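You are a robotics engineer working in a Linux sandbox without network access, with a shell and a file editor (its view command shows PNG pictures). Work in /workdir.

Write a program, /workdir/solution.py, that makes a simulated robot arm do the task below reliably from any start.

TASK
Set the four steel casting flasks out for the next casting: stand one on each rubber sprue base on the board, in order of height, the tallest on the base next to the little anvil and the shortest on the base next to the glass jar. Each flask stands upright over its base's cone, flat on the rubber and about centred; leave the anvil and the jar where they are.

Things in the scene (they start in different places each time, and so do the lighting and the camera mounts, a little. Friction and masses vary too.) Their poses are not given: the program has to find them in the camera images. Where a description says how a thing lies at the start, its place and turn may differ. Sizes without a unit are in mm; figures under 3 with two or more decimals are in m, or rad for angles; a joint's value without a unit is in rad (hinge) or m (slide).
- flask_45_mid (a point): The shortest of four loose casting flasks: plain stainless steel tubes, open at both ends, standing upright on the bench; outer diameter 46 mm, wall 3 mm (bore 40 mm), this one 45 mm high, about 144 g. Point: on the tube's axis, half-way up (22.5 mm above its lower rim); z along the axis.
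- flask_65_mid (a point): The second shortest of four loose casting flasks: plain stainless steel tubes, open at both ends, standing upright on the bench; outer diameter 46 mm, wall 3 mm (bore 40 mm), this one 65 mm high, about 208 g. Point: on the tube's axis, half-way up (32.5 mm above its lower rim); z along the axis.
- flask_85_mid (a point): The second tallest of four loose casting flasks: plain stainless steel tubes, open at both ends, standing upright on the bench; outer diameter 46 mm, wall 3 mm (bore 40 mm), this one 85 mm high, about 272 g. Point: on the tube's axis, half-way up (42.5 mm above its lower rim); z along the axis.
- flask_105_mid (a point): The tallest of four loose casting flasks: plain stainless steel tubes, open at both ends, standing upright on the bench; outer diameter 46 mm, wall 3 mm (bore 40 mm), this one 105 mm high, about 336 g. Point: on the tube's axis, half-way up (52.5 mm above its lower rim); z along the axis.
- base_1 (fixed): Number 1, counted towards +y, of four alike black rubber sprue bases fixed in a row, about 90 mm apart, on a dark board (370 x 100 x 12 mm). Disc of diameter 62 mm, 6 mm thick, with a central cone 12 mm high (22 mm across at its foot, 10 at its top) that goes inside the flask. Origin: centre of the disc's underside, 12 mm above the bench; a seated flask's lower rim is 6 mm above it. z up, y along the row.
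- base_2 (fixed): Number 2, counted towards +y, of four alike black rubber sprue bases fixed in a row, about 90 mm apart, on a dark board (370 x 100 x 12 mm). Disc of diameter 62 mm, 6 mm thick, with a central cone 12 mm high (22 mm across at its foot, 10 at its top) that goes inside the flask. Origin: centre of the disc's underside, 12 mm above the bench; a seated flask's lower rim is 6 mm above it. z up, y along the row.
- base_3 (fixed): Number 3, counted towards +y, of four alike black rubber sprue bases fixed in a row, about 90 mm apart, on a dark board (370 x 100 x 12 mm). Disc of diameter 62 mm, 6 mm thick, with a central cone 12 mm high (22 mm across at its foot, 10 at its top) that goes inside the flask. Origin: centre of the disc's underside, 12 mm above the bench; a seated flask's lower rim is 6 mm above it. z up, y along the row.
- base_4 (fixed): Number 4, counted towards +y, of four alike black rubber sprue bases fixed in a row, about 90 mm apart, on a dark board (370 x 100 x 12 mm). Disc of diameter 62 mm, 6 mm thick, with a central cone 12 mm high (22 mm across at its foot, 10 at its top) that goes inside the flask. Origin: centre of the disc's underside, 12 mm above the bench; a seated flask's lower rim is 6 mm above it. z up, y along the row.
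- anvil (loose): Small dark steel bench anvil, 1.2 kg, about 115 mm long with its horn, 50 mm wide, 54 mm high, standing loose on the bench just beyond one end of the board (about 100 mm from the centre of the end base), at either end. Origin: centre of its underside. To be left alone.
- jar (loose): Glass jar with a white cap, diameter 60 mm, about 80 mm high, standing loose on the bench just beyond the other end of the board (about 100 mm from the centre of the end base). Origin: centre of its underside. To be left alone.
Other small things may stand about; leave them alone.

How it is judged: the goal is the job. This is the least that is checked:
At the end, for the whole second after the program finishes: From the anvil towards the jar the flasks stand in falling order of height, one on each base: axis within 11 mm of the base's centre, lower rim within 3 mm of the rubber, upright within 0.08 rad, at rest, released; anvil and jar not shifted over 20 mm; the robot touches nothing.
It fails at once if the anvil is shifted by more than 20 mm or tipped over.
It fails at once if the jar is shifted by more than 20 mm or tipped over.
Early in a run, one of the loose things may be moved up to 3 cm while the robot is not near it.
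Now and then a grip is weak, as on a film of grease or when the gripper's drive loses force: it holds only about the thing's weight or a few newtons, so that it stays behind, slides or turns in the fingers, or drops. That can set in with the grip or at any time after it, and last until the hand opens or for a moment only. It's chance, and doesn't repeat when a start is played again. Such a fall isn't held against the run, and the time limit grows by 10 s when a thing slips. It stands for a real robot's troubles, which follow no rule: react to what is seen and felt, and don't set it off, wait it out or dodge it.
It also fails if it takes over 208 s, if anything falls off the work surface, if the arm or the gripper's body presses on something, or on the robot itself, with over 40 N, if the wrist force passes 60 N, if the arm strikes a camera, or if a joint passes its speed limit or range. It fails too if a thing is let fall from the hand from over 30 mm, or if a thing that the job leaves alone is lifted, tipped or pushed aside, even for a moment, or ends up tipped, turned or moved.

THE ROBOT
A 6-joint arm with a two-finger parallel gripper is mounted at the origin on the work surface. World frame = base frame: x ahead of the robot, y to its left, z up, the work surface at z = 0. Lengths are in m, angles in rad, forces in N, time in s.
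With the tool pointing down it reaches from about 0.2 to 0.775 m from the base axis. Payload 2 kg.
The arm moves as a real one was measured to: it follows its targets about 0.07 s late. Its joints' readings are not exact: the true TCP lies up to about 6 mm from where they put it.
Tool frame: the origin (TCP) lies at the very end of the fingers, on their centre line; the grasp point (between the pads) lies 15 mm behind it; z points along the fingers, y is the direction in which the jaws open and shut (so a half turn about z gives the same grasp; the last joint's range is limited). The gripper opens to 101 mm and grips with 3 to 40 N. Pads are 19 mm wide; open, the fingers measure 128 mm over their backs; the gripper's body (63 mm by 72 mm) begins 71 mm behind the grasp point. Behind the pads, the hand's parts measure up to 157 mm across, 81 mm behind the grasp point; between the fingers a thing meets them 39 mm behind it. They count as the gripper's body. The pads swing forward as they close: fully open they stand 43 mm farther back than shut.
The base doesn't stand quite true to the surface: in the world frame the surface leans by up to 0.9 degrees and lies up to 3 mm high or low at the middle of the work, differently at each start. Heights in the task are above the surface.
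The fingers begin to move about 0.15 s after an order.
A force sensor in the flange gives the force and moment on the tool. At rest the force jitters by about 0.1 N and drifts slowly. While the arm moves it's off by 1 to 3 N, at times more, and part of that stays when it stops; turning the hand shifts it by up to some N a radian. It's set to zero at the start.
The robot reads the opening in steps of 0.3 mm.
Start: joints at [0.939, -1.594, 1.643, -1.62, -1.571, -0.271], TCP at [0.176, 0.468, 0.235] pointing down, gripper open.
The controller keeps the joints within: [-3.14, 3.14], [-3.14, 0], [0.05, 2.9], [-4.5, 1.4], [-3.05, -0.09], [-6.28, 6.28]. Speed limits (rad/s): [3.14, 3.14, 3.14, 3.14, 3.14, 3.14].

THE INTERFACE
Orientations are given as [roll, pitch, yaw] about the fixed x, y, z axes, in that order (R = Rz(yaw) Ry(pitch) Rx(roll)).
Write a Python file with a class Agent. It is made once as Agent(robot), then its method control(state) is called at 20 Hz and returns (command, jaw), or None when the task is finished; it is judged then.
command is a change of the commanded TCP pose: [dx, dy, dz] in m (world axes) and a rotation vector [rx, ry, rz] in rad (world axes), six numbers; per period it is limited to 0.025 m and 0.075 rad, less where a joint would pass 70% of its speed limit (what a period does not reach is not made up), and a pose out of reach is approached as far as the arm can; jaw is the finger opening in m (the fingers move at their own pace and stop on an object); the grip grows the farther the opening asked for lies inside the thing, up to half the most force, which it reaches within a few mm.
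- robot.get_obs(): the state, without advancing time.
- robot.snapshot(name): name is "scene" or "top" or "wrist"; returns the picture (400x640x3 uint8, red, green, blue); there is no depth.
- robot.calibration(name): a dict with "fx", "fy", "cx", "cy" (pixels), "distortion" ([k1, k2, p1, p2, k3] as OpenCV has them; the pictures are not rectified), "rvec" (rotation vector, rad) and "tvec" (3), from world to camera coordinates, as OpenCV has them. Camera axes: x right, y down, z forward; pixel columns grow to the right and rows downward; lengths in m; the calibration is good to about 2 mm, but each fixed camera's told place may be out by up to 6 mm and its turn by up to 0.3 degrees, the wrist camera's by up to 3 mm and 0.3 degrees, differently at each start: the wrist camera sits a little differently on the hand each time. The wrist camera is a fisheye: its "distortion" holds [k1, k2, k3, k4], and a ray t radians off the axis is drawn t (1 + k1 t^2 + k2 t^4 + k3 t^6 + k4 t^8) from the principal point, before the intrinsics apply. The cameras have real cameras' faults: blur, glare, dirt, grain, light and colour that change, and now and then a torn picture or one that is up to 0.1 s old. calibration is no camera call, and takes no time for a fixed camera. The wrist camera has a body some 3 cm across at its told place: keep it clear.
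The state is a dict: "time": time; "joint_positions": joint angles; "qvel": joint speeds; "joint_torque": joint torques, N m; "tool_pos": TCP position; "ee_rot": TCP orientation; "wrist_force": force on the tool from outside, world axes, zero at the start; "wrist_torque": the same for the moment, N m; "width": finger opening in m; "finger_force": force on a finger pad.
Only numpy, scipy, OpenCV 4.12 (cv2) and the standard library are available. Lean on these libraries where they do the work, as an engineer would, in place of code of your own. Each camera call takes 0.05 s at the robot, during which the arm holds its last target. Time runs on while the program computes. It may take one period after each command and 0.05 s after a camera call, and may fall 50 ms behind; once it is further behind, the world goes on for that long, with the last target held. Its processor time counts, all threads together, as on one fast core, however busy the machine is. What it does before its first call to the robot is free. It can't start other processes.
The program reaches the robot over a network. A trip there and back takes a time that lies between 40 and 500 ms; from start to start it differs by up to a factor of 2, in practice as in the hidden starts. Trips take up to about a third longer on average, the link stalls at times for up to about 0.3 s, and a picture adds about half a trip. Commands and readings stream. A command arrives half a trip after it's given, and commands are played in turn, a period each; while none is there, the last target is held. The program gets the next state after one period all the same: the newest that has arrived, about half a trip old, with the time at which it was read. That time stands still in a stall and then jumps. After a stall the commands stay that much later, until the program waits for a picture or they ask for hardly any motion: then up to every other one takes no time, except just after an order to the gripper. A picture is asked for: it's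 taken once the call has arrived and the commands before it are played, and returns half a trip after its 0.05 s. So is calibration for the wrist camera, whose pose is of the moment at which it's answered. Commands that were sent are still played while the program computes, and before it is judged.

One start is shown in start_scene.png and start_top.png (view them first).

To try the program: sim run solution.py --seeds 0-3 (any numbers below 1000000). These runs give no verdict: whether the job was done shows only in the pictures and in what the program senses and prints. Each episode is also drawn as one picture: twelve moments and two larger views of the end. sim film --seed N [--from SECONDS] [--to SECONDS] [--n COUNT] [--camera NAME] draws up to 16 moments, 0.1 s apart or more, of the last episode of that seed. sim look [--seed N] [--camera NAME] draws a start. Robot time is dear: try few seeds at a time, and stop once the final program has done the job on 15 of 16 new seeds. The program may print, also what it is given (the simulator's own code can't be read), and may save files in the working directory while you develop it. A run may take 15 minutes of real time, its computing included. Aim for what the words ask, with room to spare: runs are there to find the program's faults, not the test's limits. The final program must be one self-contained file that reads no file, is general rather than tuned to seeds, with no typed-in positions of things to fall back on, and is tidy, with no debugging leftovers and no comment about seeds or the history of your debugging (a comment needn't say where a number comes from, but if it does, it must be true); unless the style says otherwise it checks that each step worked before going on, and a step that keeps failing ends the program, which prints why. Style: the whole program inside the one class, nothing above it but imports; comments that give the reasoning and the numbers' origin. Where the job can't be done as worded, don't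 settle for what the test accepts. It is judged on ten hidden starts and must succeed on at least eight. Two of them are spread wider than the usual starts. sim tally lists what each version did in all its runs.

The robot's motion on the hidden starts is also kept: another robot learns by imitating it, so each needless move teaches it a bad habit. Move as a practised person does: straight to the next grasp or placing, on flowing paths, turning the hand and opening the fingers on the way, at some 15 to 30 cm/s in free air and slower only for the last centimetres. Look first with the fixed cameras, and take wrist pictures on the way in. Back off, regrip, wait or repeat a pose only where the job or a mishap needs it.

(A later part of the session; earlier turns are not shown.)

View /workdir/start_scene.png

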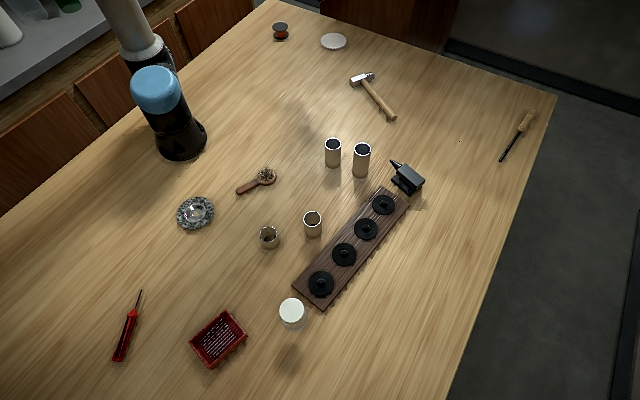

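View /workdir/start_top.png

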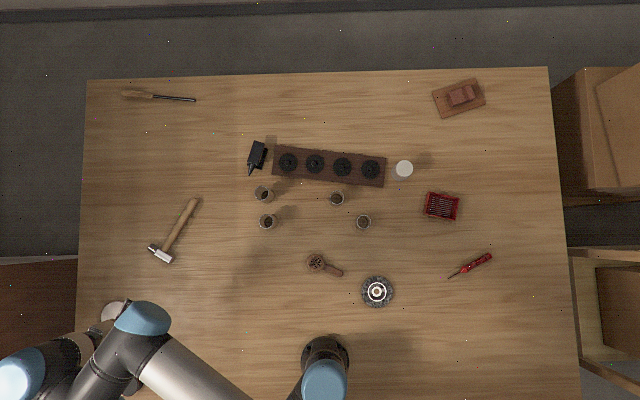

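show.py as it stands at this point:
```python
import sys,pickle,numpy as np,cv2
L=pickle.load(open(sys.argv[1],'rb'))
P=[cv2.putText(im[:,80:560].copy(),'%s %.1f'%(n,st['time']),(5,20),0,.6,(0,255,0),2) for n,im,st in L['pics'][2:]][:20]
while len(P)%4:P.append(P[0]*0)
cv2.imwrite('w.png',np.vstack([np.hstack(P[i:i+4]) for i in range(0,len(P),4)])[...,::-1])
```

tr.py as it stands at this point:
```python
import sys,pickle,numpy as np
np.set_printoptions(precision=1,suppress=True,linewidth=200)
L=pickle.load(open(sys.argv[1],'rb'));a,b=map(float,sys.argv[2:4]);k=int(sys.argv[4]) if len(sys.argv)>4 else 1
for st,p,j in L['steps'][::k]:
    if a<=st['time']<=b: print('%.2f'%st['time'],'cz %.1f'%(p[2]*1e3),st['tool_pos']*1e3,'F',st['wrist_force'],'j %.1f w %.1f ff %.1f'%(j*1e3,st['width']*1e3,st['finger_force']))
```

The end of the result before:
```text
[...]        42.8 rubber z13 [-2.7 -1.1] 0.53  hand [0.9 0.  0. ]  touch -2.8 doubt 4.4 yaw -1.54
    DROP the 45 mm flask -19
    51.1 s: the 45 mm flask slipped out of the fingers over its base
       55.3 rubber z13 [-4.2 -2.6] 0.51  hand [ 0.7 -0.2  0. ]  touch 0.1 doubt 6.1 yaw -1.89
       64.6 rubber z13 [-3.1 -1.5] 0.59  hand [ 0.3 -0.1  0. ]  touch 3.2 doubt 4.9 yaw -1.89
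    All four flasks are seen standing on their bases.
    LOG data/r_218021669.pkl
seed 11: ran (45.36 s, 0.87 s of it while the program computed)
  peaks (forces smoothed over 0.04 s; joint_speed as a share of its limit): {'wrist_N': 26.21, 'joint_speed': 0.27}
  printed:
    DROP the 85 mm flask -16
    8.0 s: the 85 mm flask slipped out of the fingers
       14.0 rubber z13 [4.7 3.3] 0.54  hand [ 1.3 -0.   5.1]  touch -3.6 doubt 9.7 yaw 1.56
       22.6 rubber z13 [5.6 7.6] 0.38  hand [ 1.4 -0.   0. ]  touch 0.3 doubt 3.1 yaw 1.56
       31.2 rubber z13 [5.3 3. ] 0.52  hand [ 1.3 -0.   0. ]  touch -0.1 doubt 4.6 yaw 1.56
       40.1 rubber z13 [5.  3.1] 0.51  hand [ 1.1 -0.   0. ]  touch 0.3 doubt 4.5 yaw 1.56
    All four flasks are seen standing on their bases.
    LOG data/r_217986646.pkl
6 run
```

```bash
cd /workdir; python3 show.py data/r_217935999.pkl; cp w.png w1.png; python3 show.py data/r_217948457.pkl; python3 -c "
import cv2;cv2.imwrite('w2.png',cv2.imread('w.png')[:800])"; python3 show.py data/r_217958080.pkl; python3 tr.py data/r_217935999.pkl 35.5 38.8 3
```

View /workdir/w1.png

View /workdir/w.png

View /workdir/w2.png

```bash
cd /workdir; sim film --seed 8 --from 7 --to 45 --n 16 | tee o.txt; cp $(grep -o '/workdir/pics.*png' o.txt) f.png
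```

View /workdir/f.png

```text
35.52 cz 160.2 [690.7 183.7 163.3] F [-1.6 -3.8 -0. ] j 70.0 w 69.9 ff 0.0
35.65 cz 158.4 [690.9 184.8 163. ] F [-1.  -3.5  0.6] j 70.0 w 69.9 ff 0.0
35.82 cz 156.7 [691.9 189.8 161.6] F [-0.2 -3.2 -0.9] j 70.0 w 69.9 ff 0.0
35.96 cz 155.0 [693.1 195.6 160. ] F [-0.  -2.7 -0.6] j 70.0 w 69.9 ff 0.0
36.11 cz 153.3 [694.3 201.9 158.3] F [ 0.  -3.   0.8] j 70.0 w 69.9 ff 0.0
36.27 cz 144.5 [695.6 208.5 156.5] F [-0.8 -2.   0.8] j 70.0 w 69.9 ff 0.0
36.38 cz 116.4 [696.6 213.4 155.1] F [-0.8 -1.1 -0.3] j 70.0 w 69.9 ff 0.0
36.57 cz 87.4 [697.9 219.9 153.2] F [-0.8 -1.8  0.2] j 70.0 w 69.9 ff 0.0
36.70 cz 74.1 [699.  224.7 146.3] F [ 0.  -0.9  1.1] j 70.0 w 69.9 ff 0.0
36.87 cz 71.1 [699.5 227.2 117.2] F [-1.3 -0.4  0.6] j 70.0 w 69.9 ff 0.0
37.01 cz 71.0 [699.1 227.2  89.2] F [ 0.4 -0.2 -0.2] j 36.0 w 69.9 ff 0.0
37.15 cz 71.0 [699.1 227.2  75. ] F [ 1.2 -0.7 -0.1] j 36.0 w 69.9 ff 0.0
37.31 cz 71.0 [699.3 227.2  71. ] F [ 0.2 -1.   0.3] j 36.0 w 69.9 ff 0.0
37.45 cz 71.0 [699.3 227.2  71. ] F [ 0.1 -1.   0.7] j 36.0 w 69.9 ff 0.0
37.60 cz 71.0 [699.6 227.6  71.7] F [-4.1  0.3 22.3] j 36.0 w 53.9 ff 10.7
37.74 cz 78.0 [701.3 228.4  75.8] F [-5.   2.2 40.6] j 36.0 w 37.0 ff 20.0
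37.91 cz 106.7 [701.3 228.4  76. ] F [-6.2  2.5 40.2] j 36.0 w 36.7 ff 20.6
38.06 cz 147.5 [701.2 228.4  76. ] F [-5.4  2.6 37.9] j 36.0 w 36.7 ff 19.3
38.20 cz 178.2 [699.6 227.5  78. ] F [-0.1 -0.4 -2.6] j 36.0 w 36.0 ff 0.0
38.33 cz 187.7 [699.  227.2  97.9] F [-0.2 -0.5 -1.3] j 36.0 w 36.0 ff 0.0
38.50 cz 188.2 [699.4 226.8 142.2] F [-0.4 -0.2 -0.9] j 36.0 w 36.0 ff 0.0
38.66 cz 182.5 [698.4 216.8 176.4] F [1.6 0.8 1.7] j 70.0 w 36.0 ff 0.0
```

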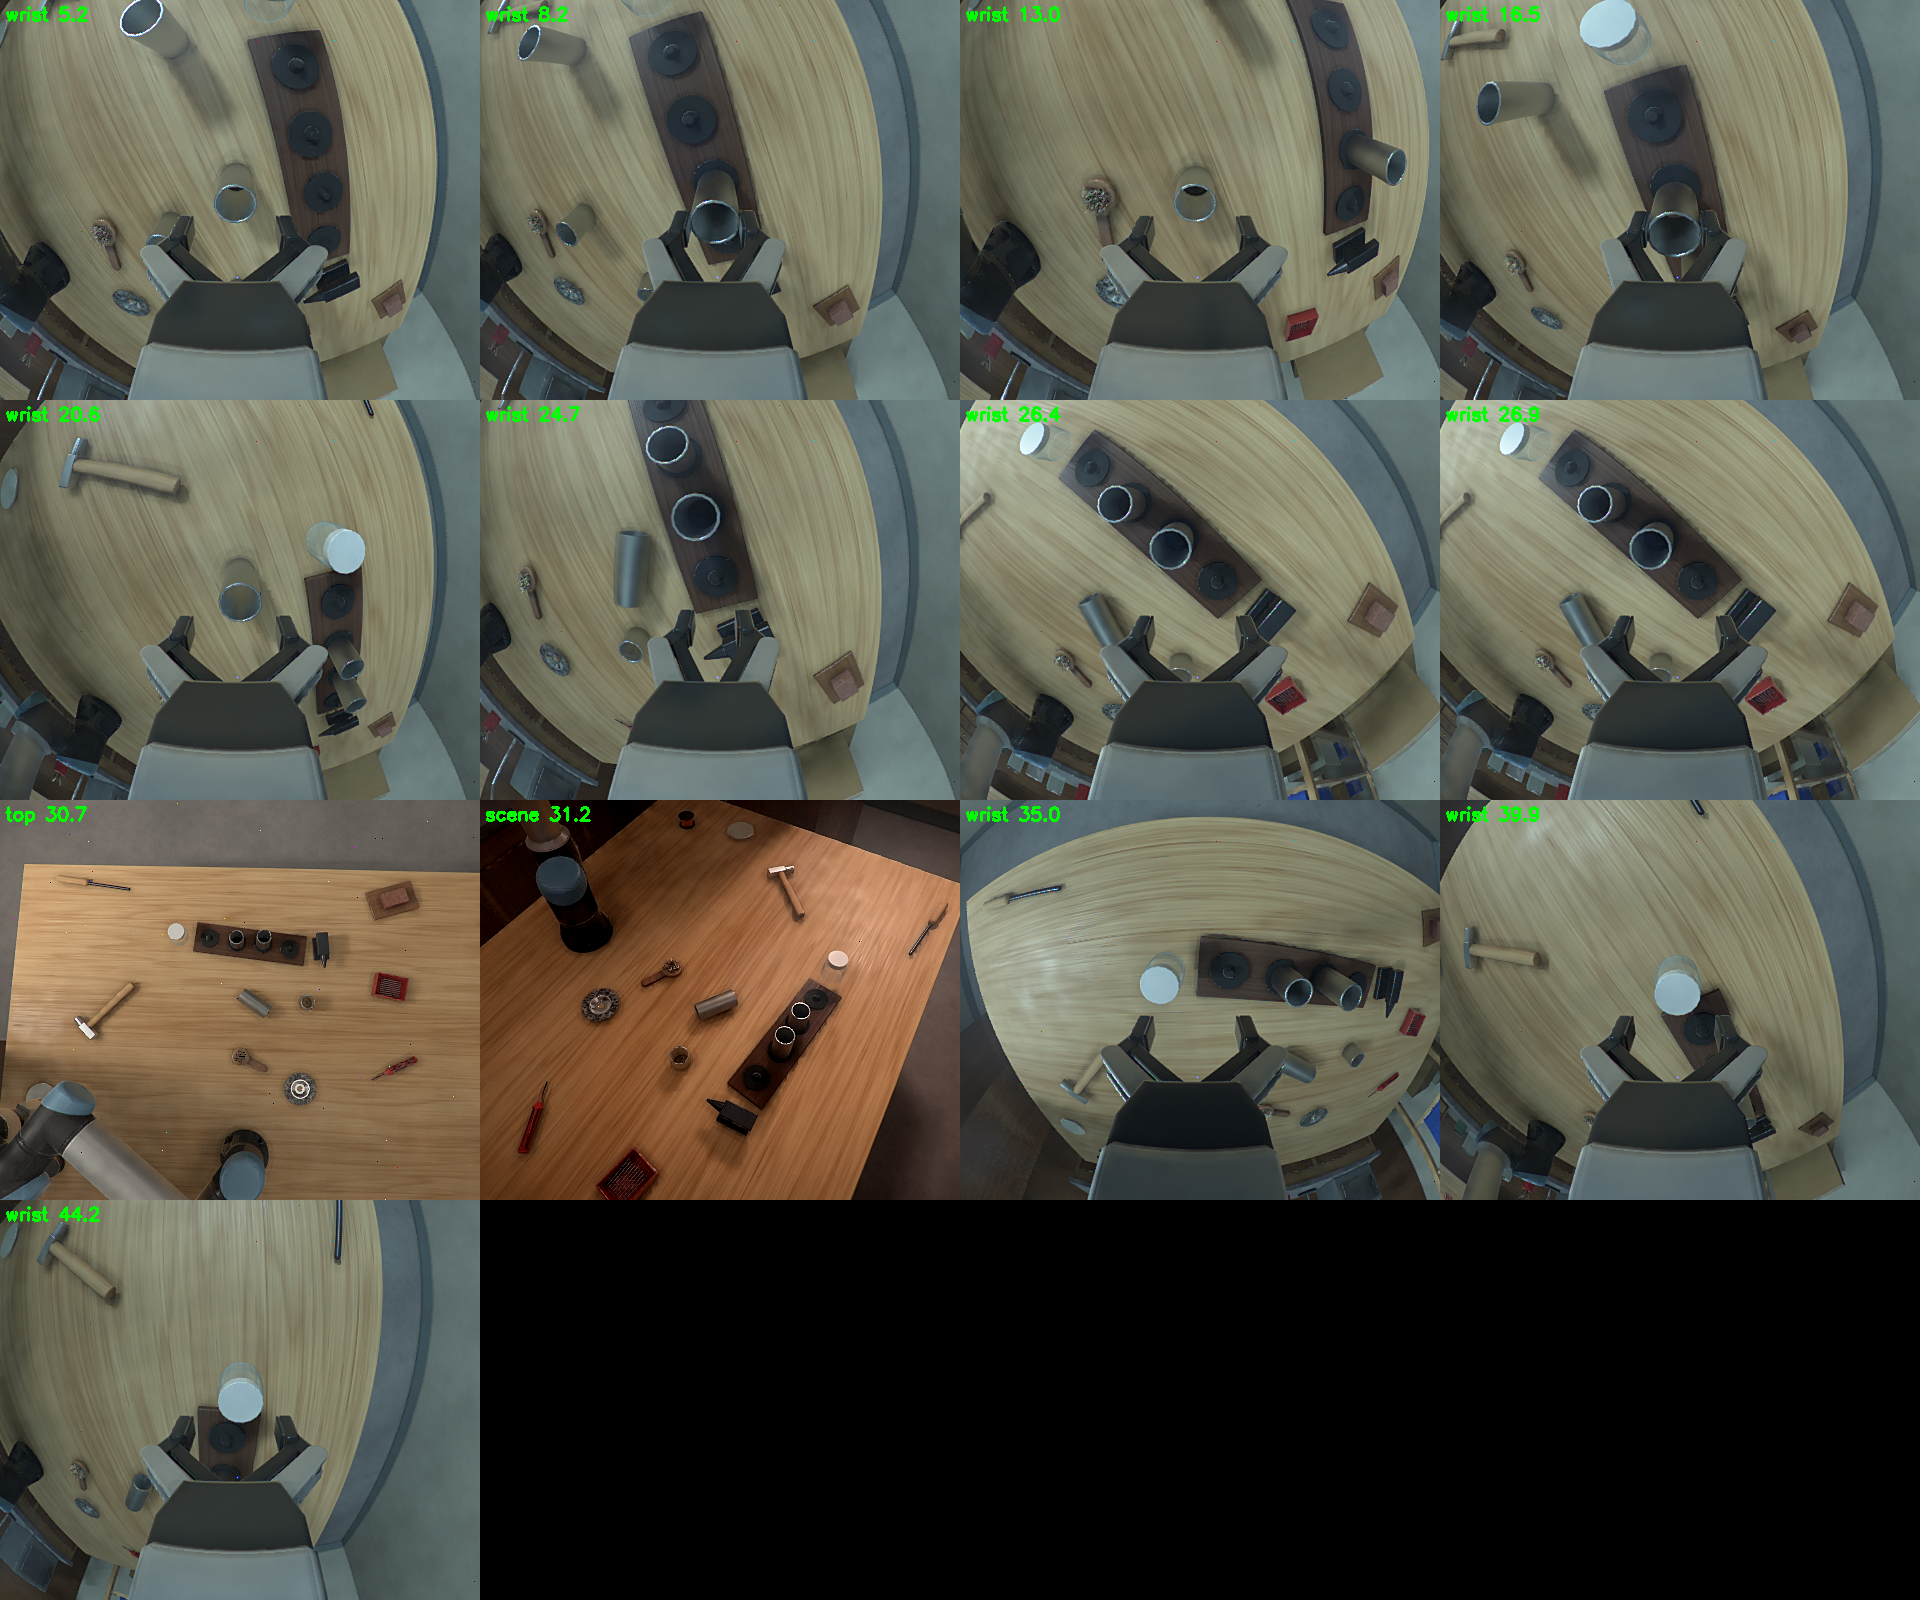

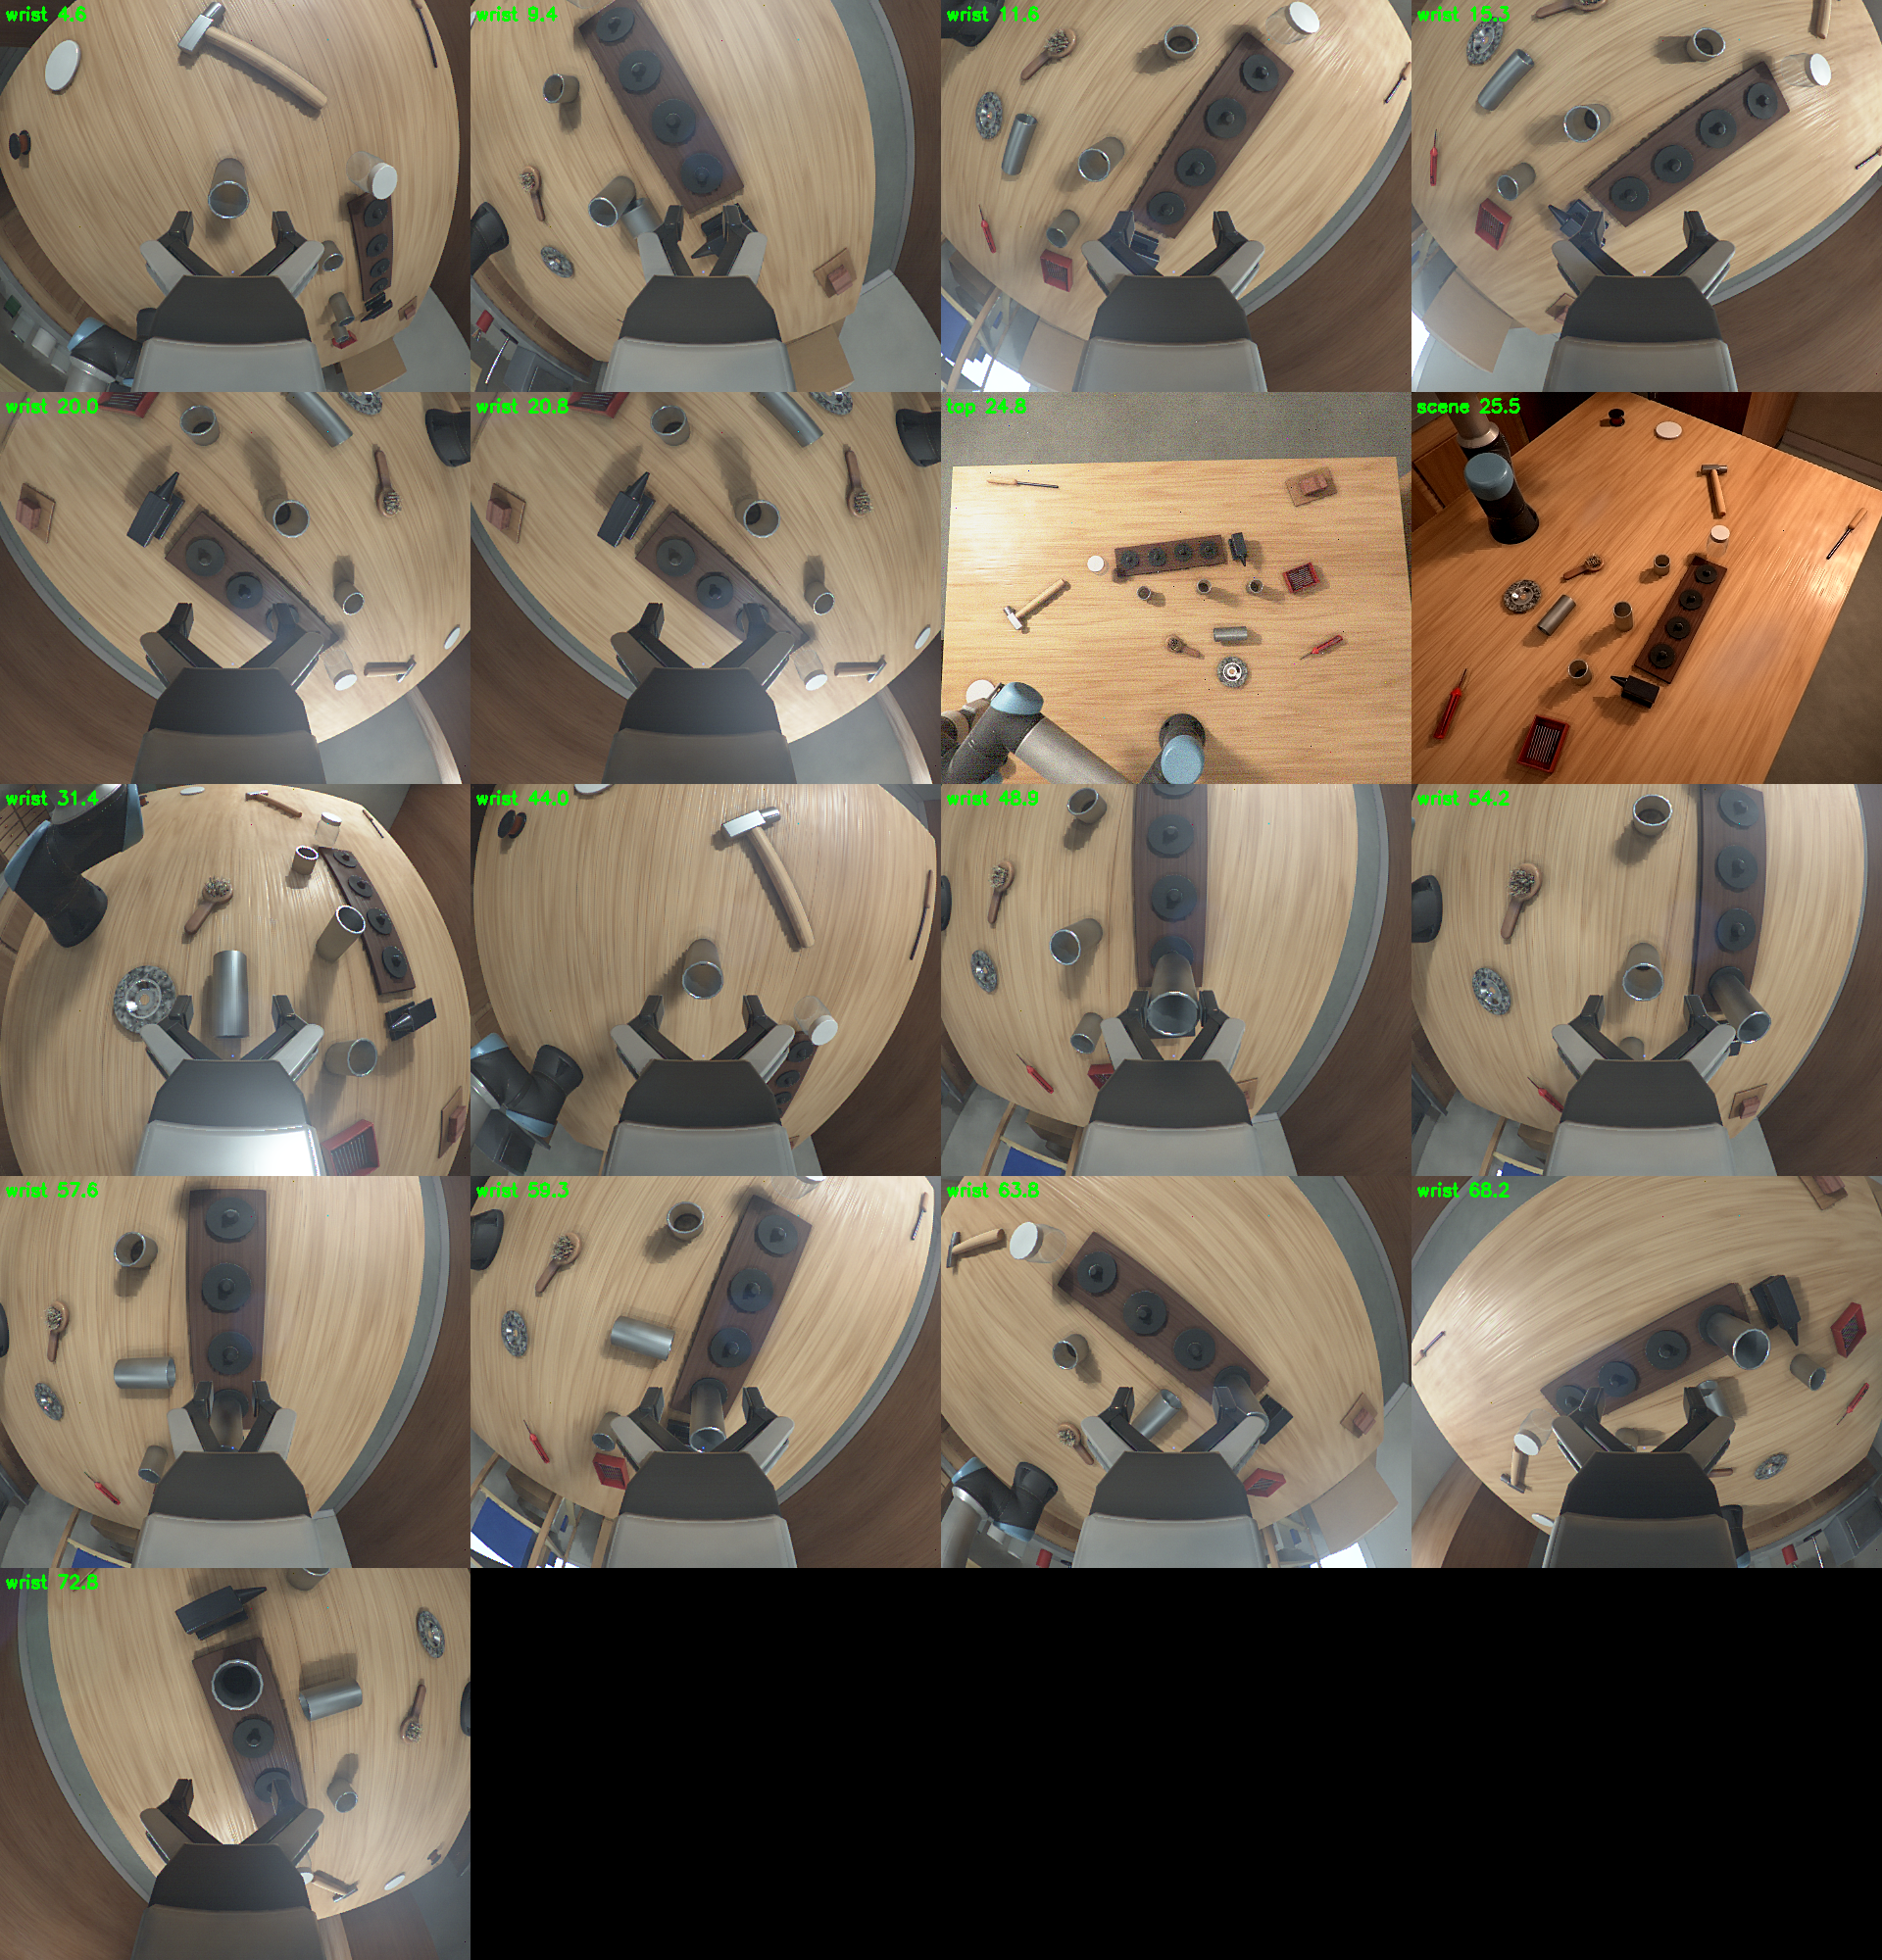

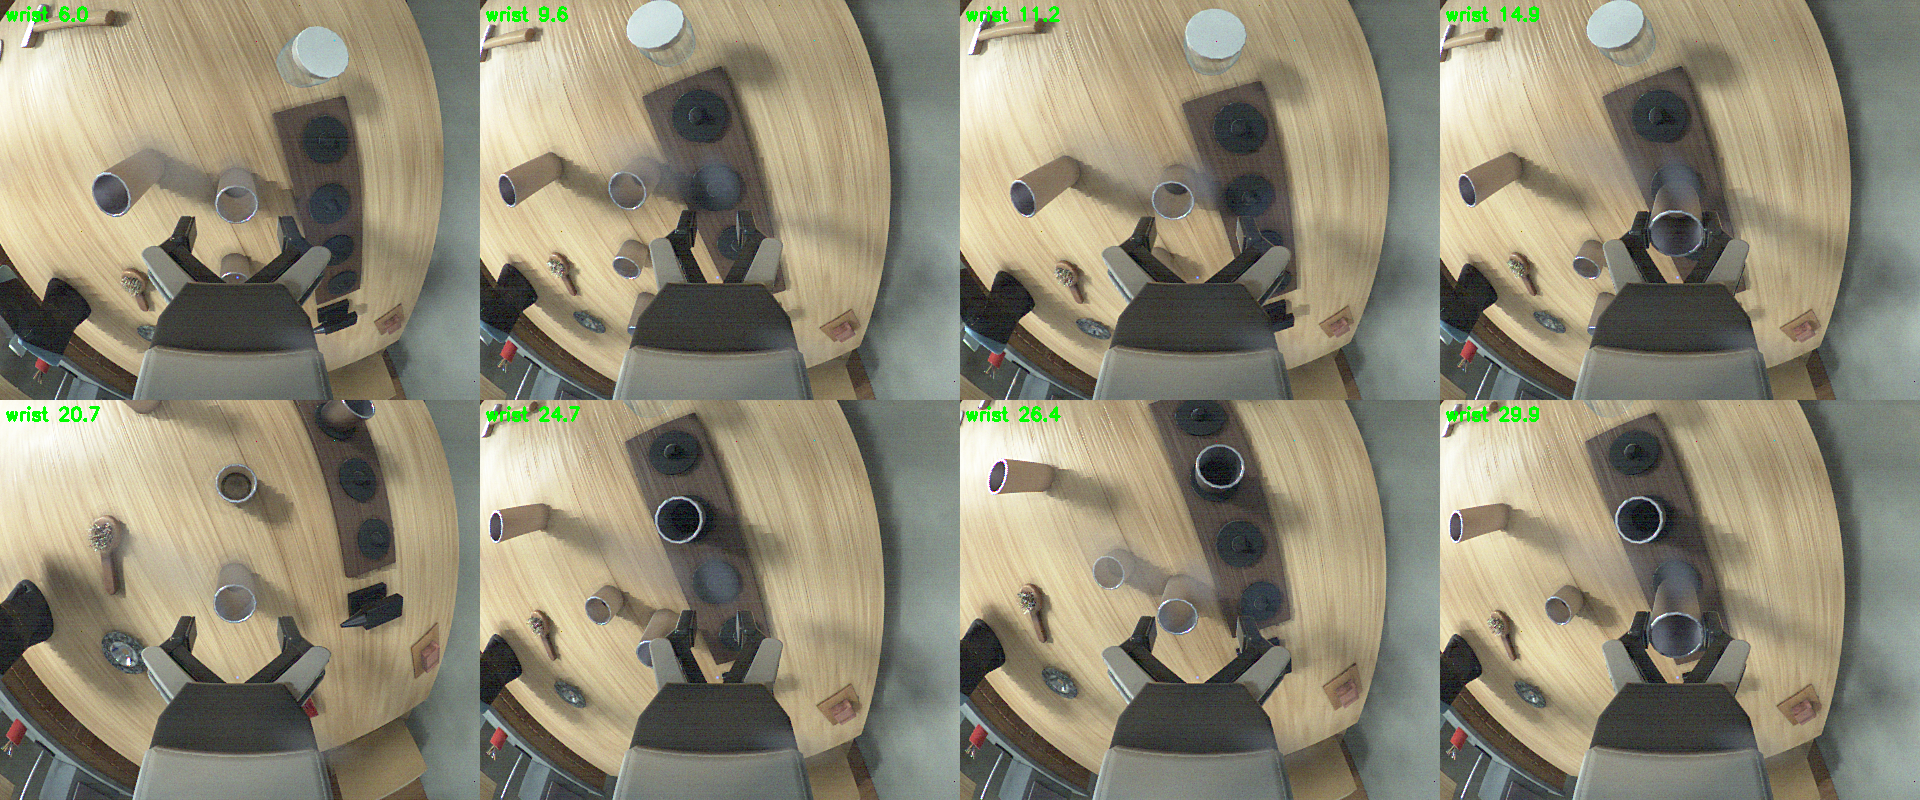

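```text
picture: /workdir/pics/part_0_8.png
```

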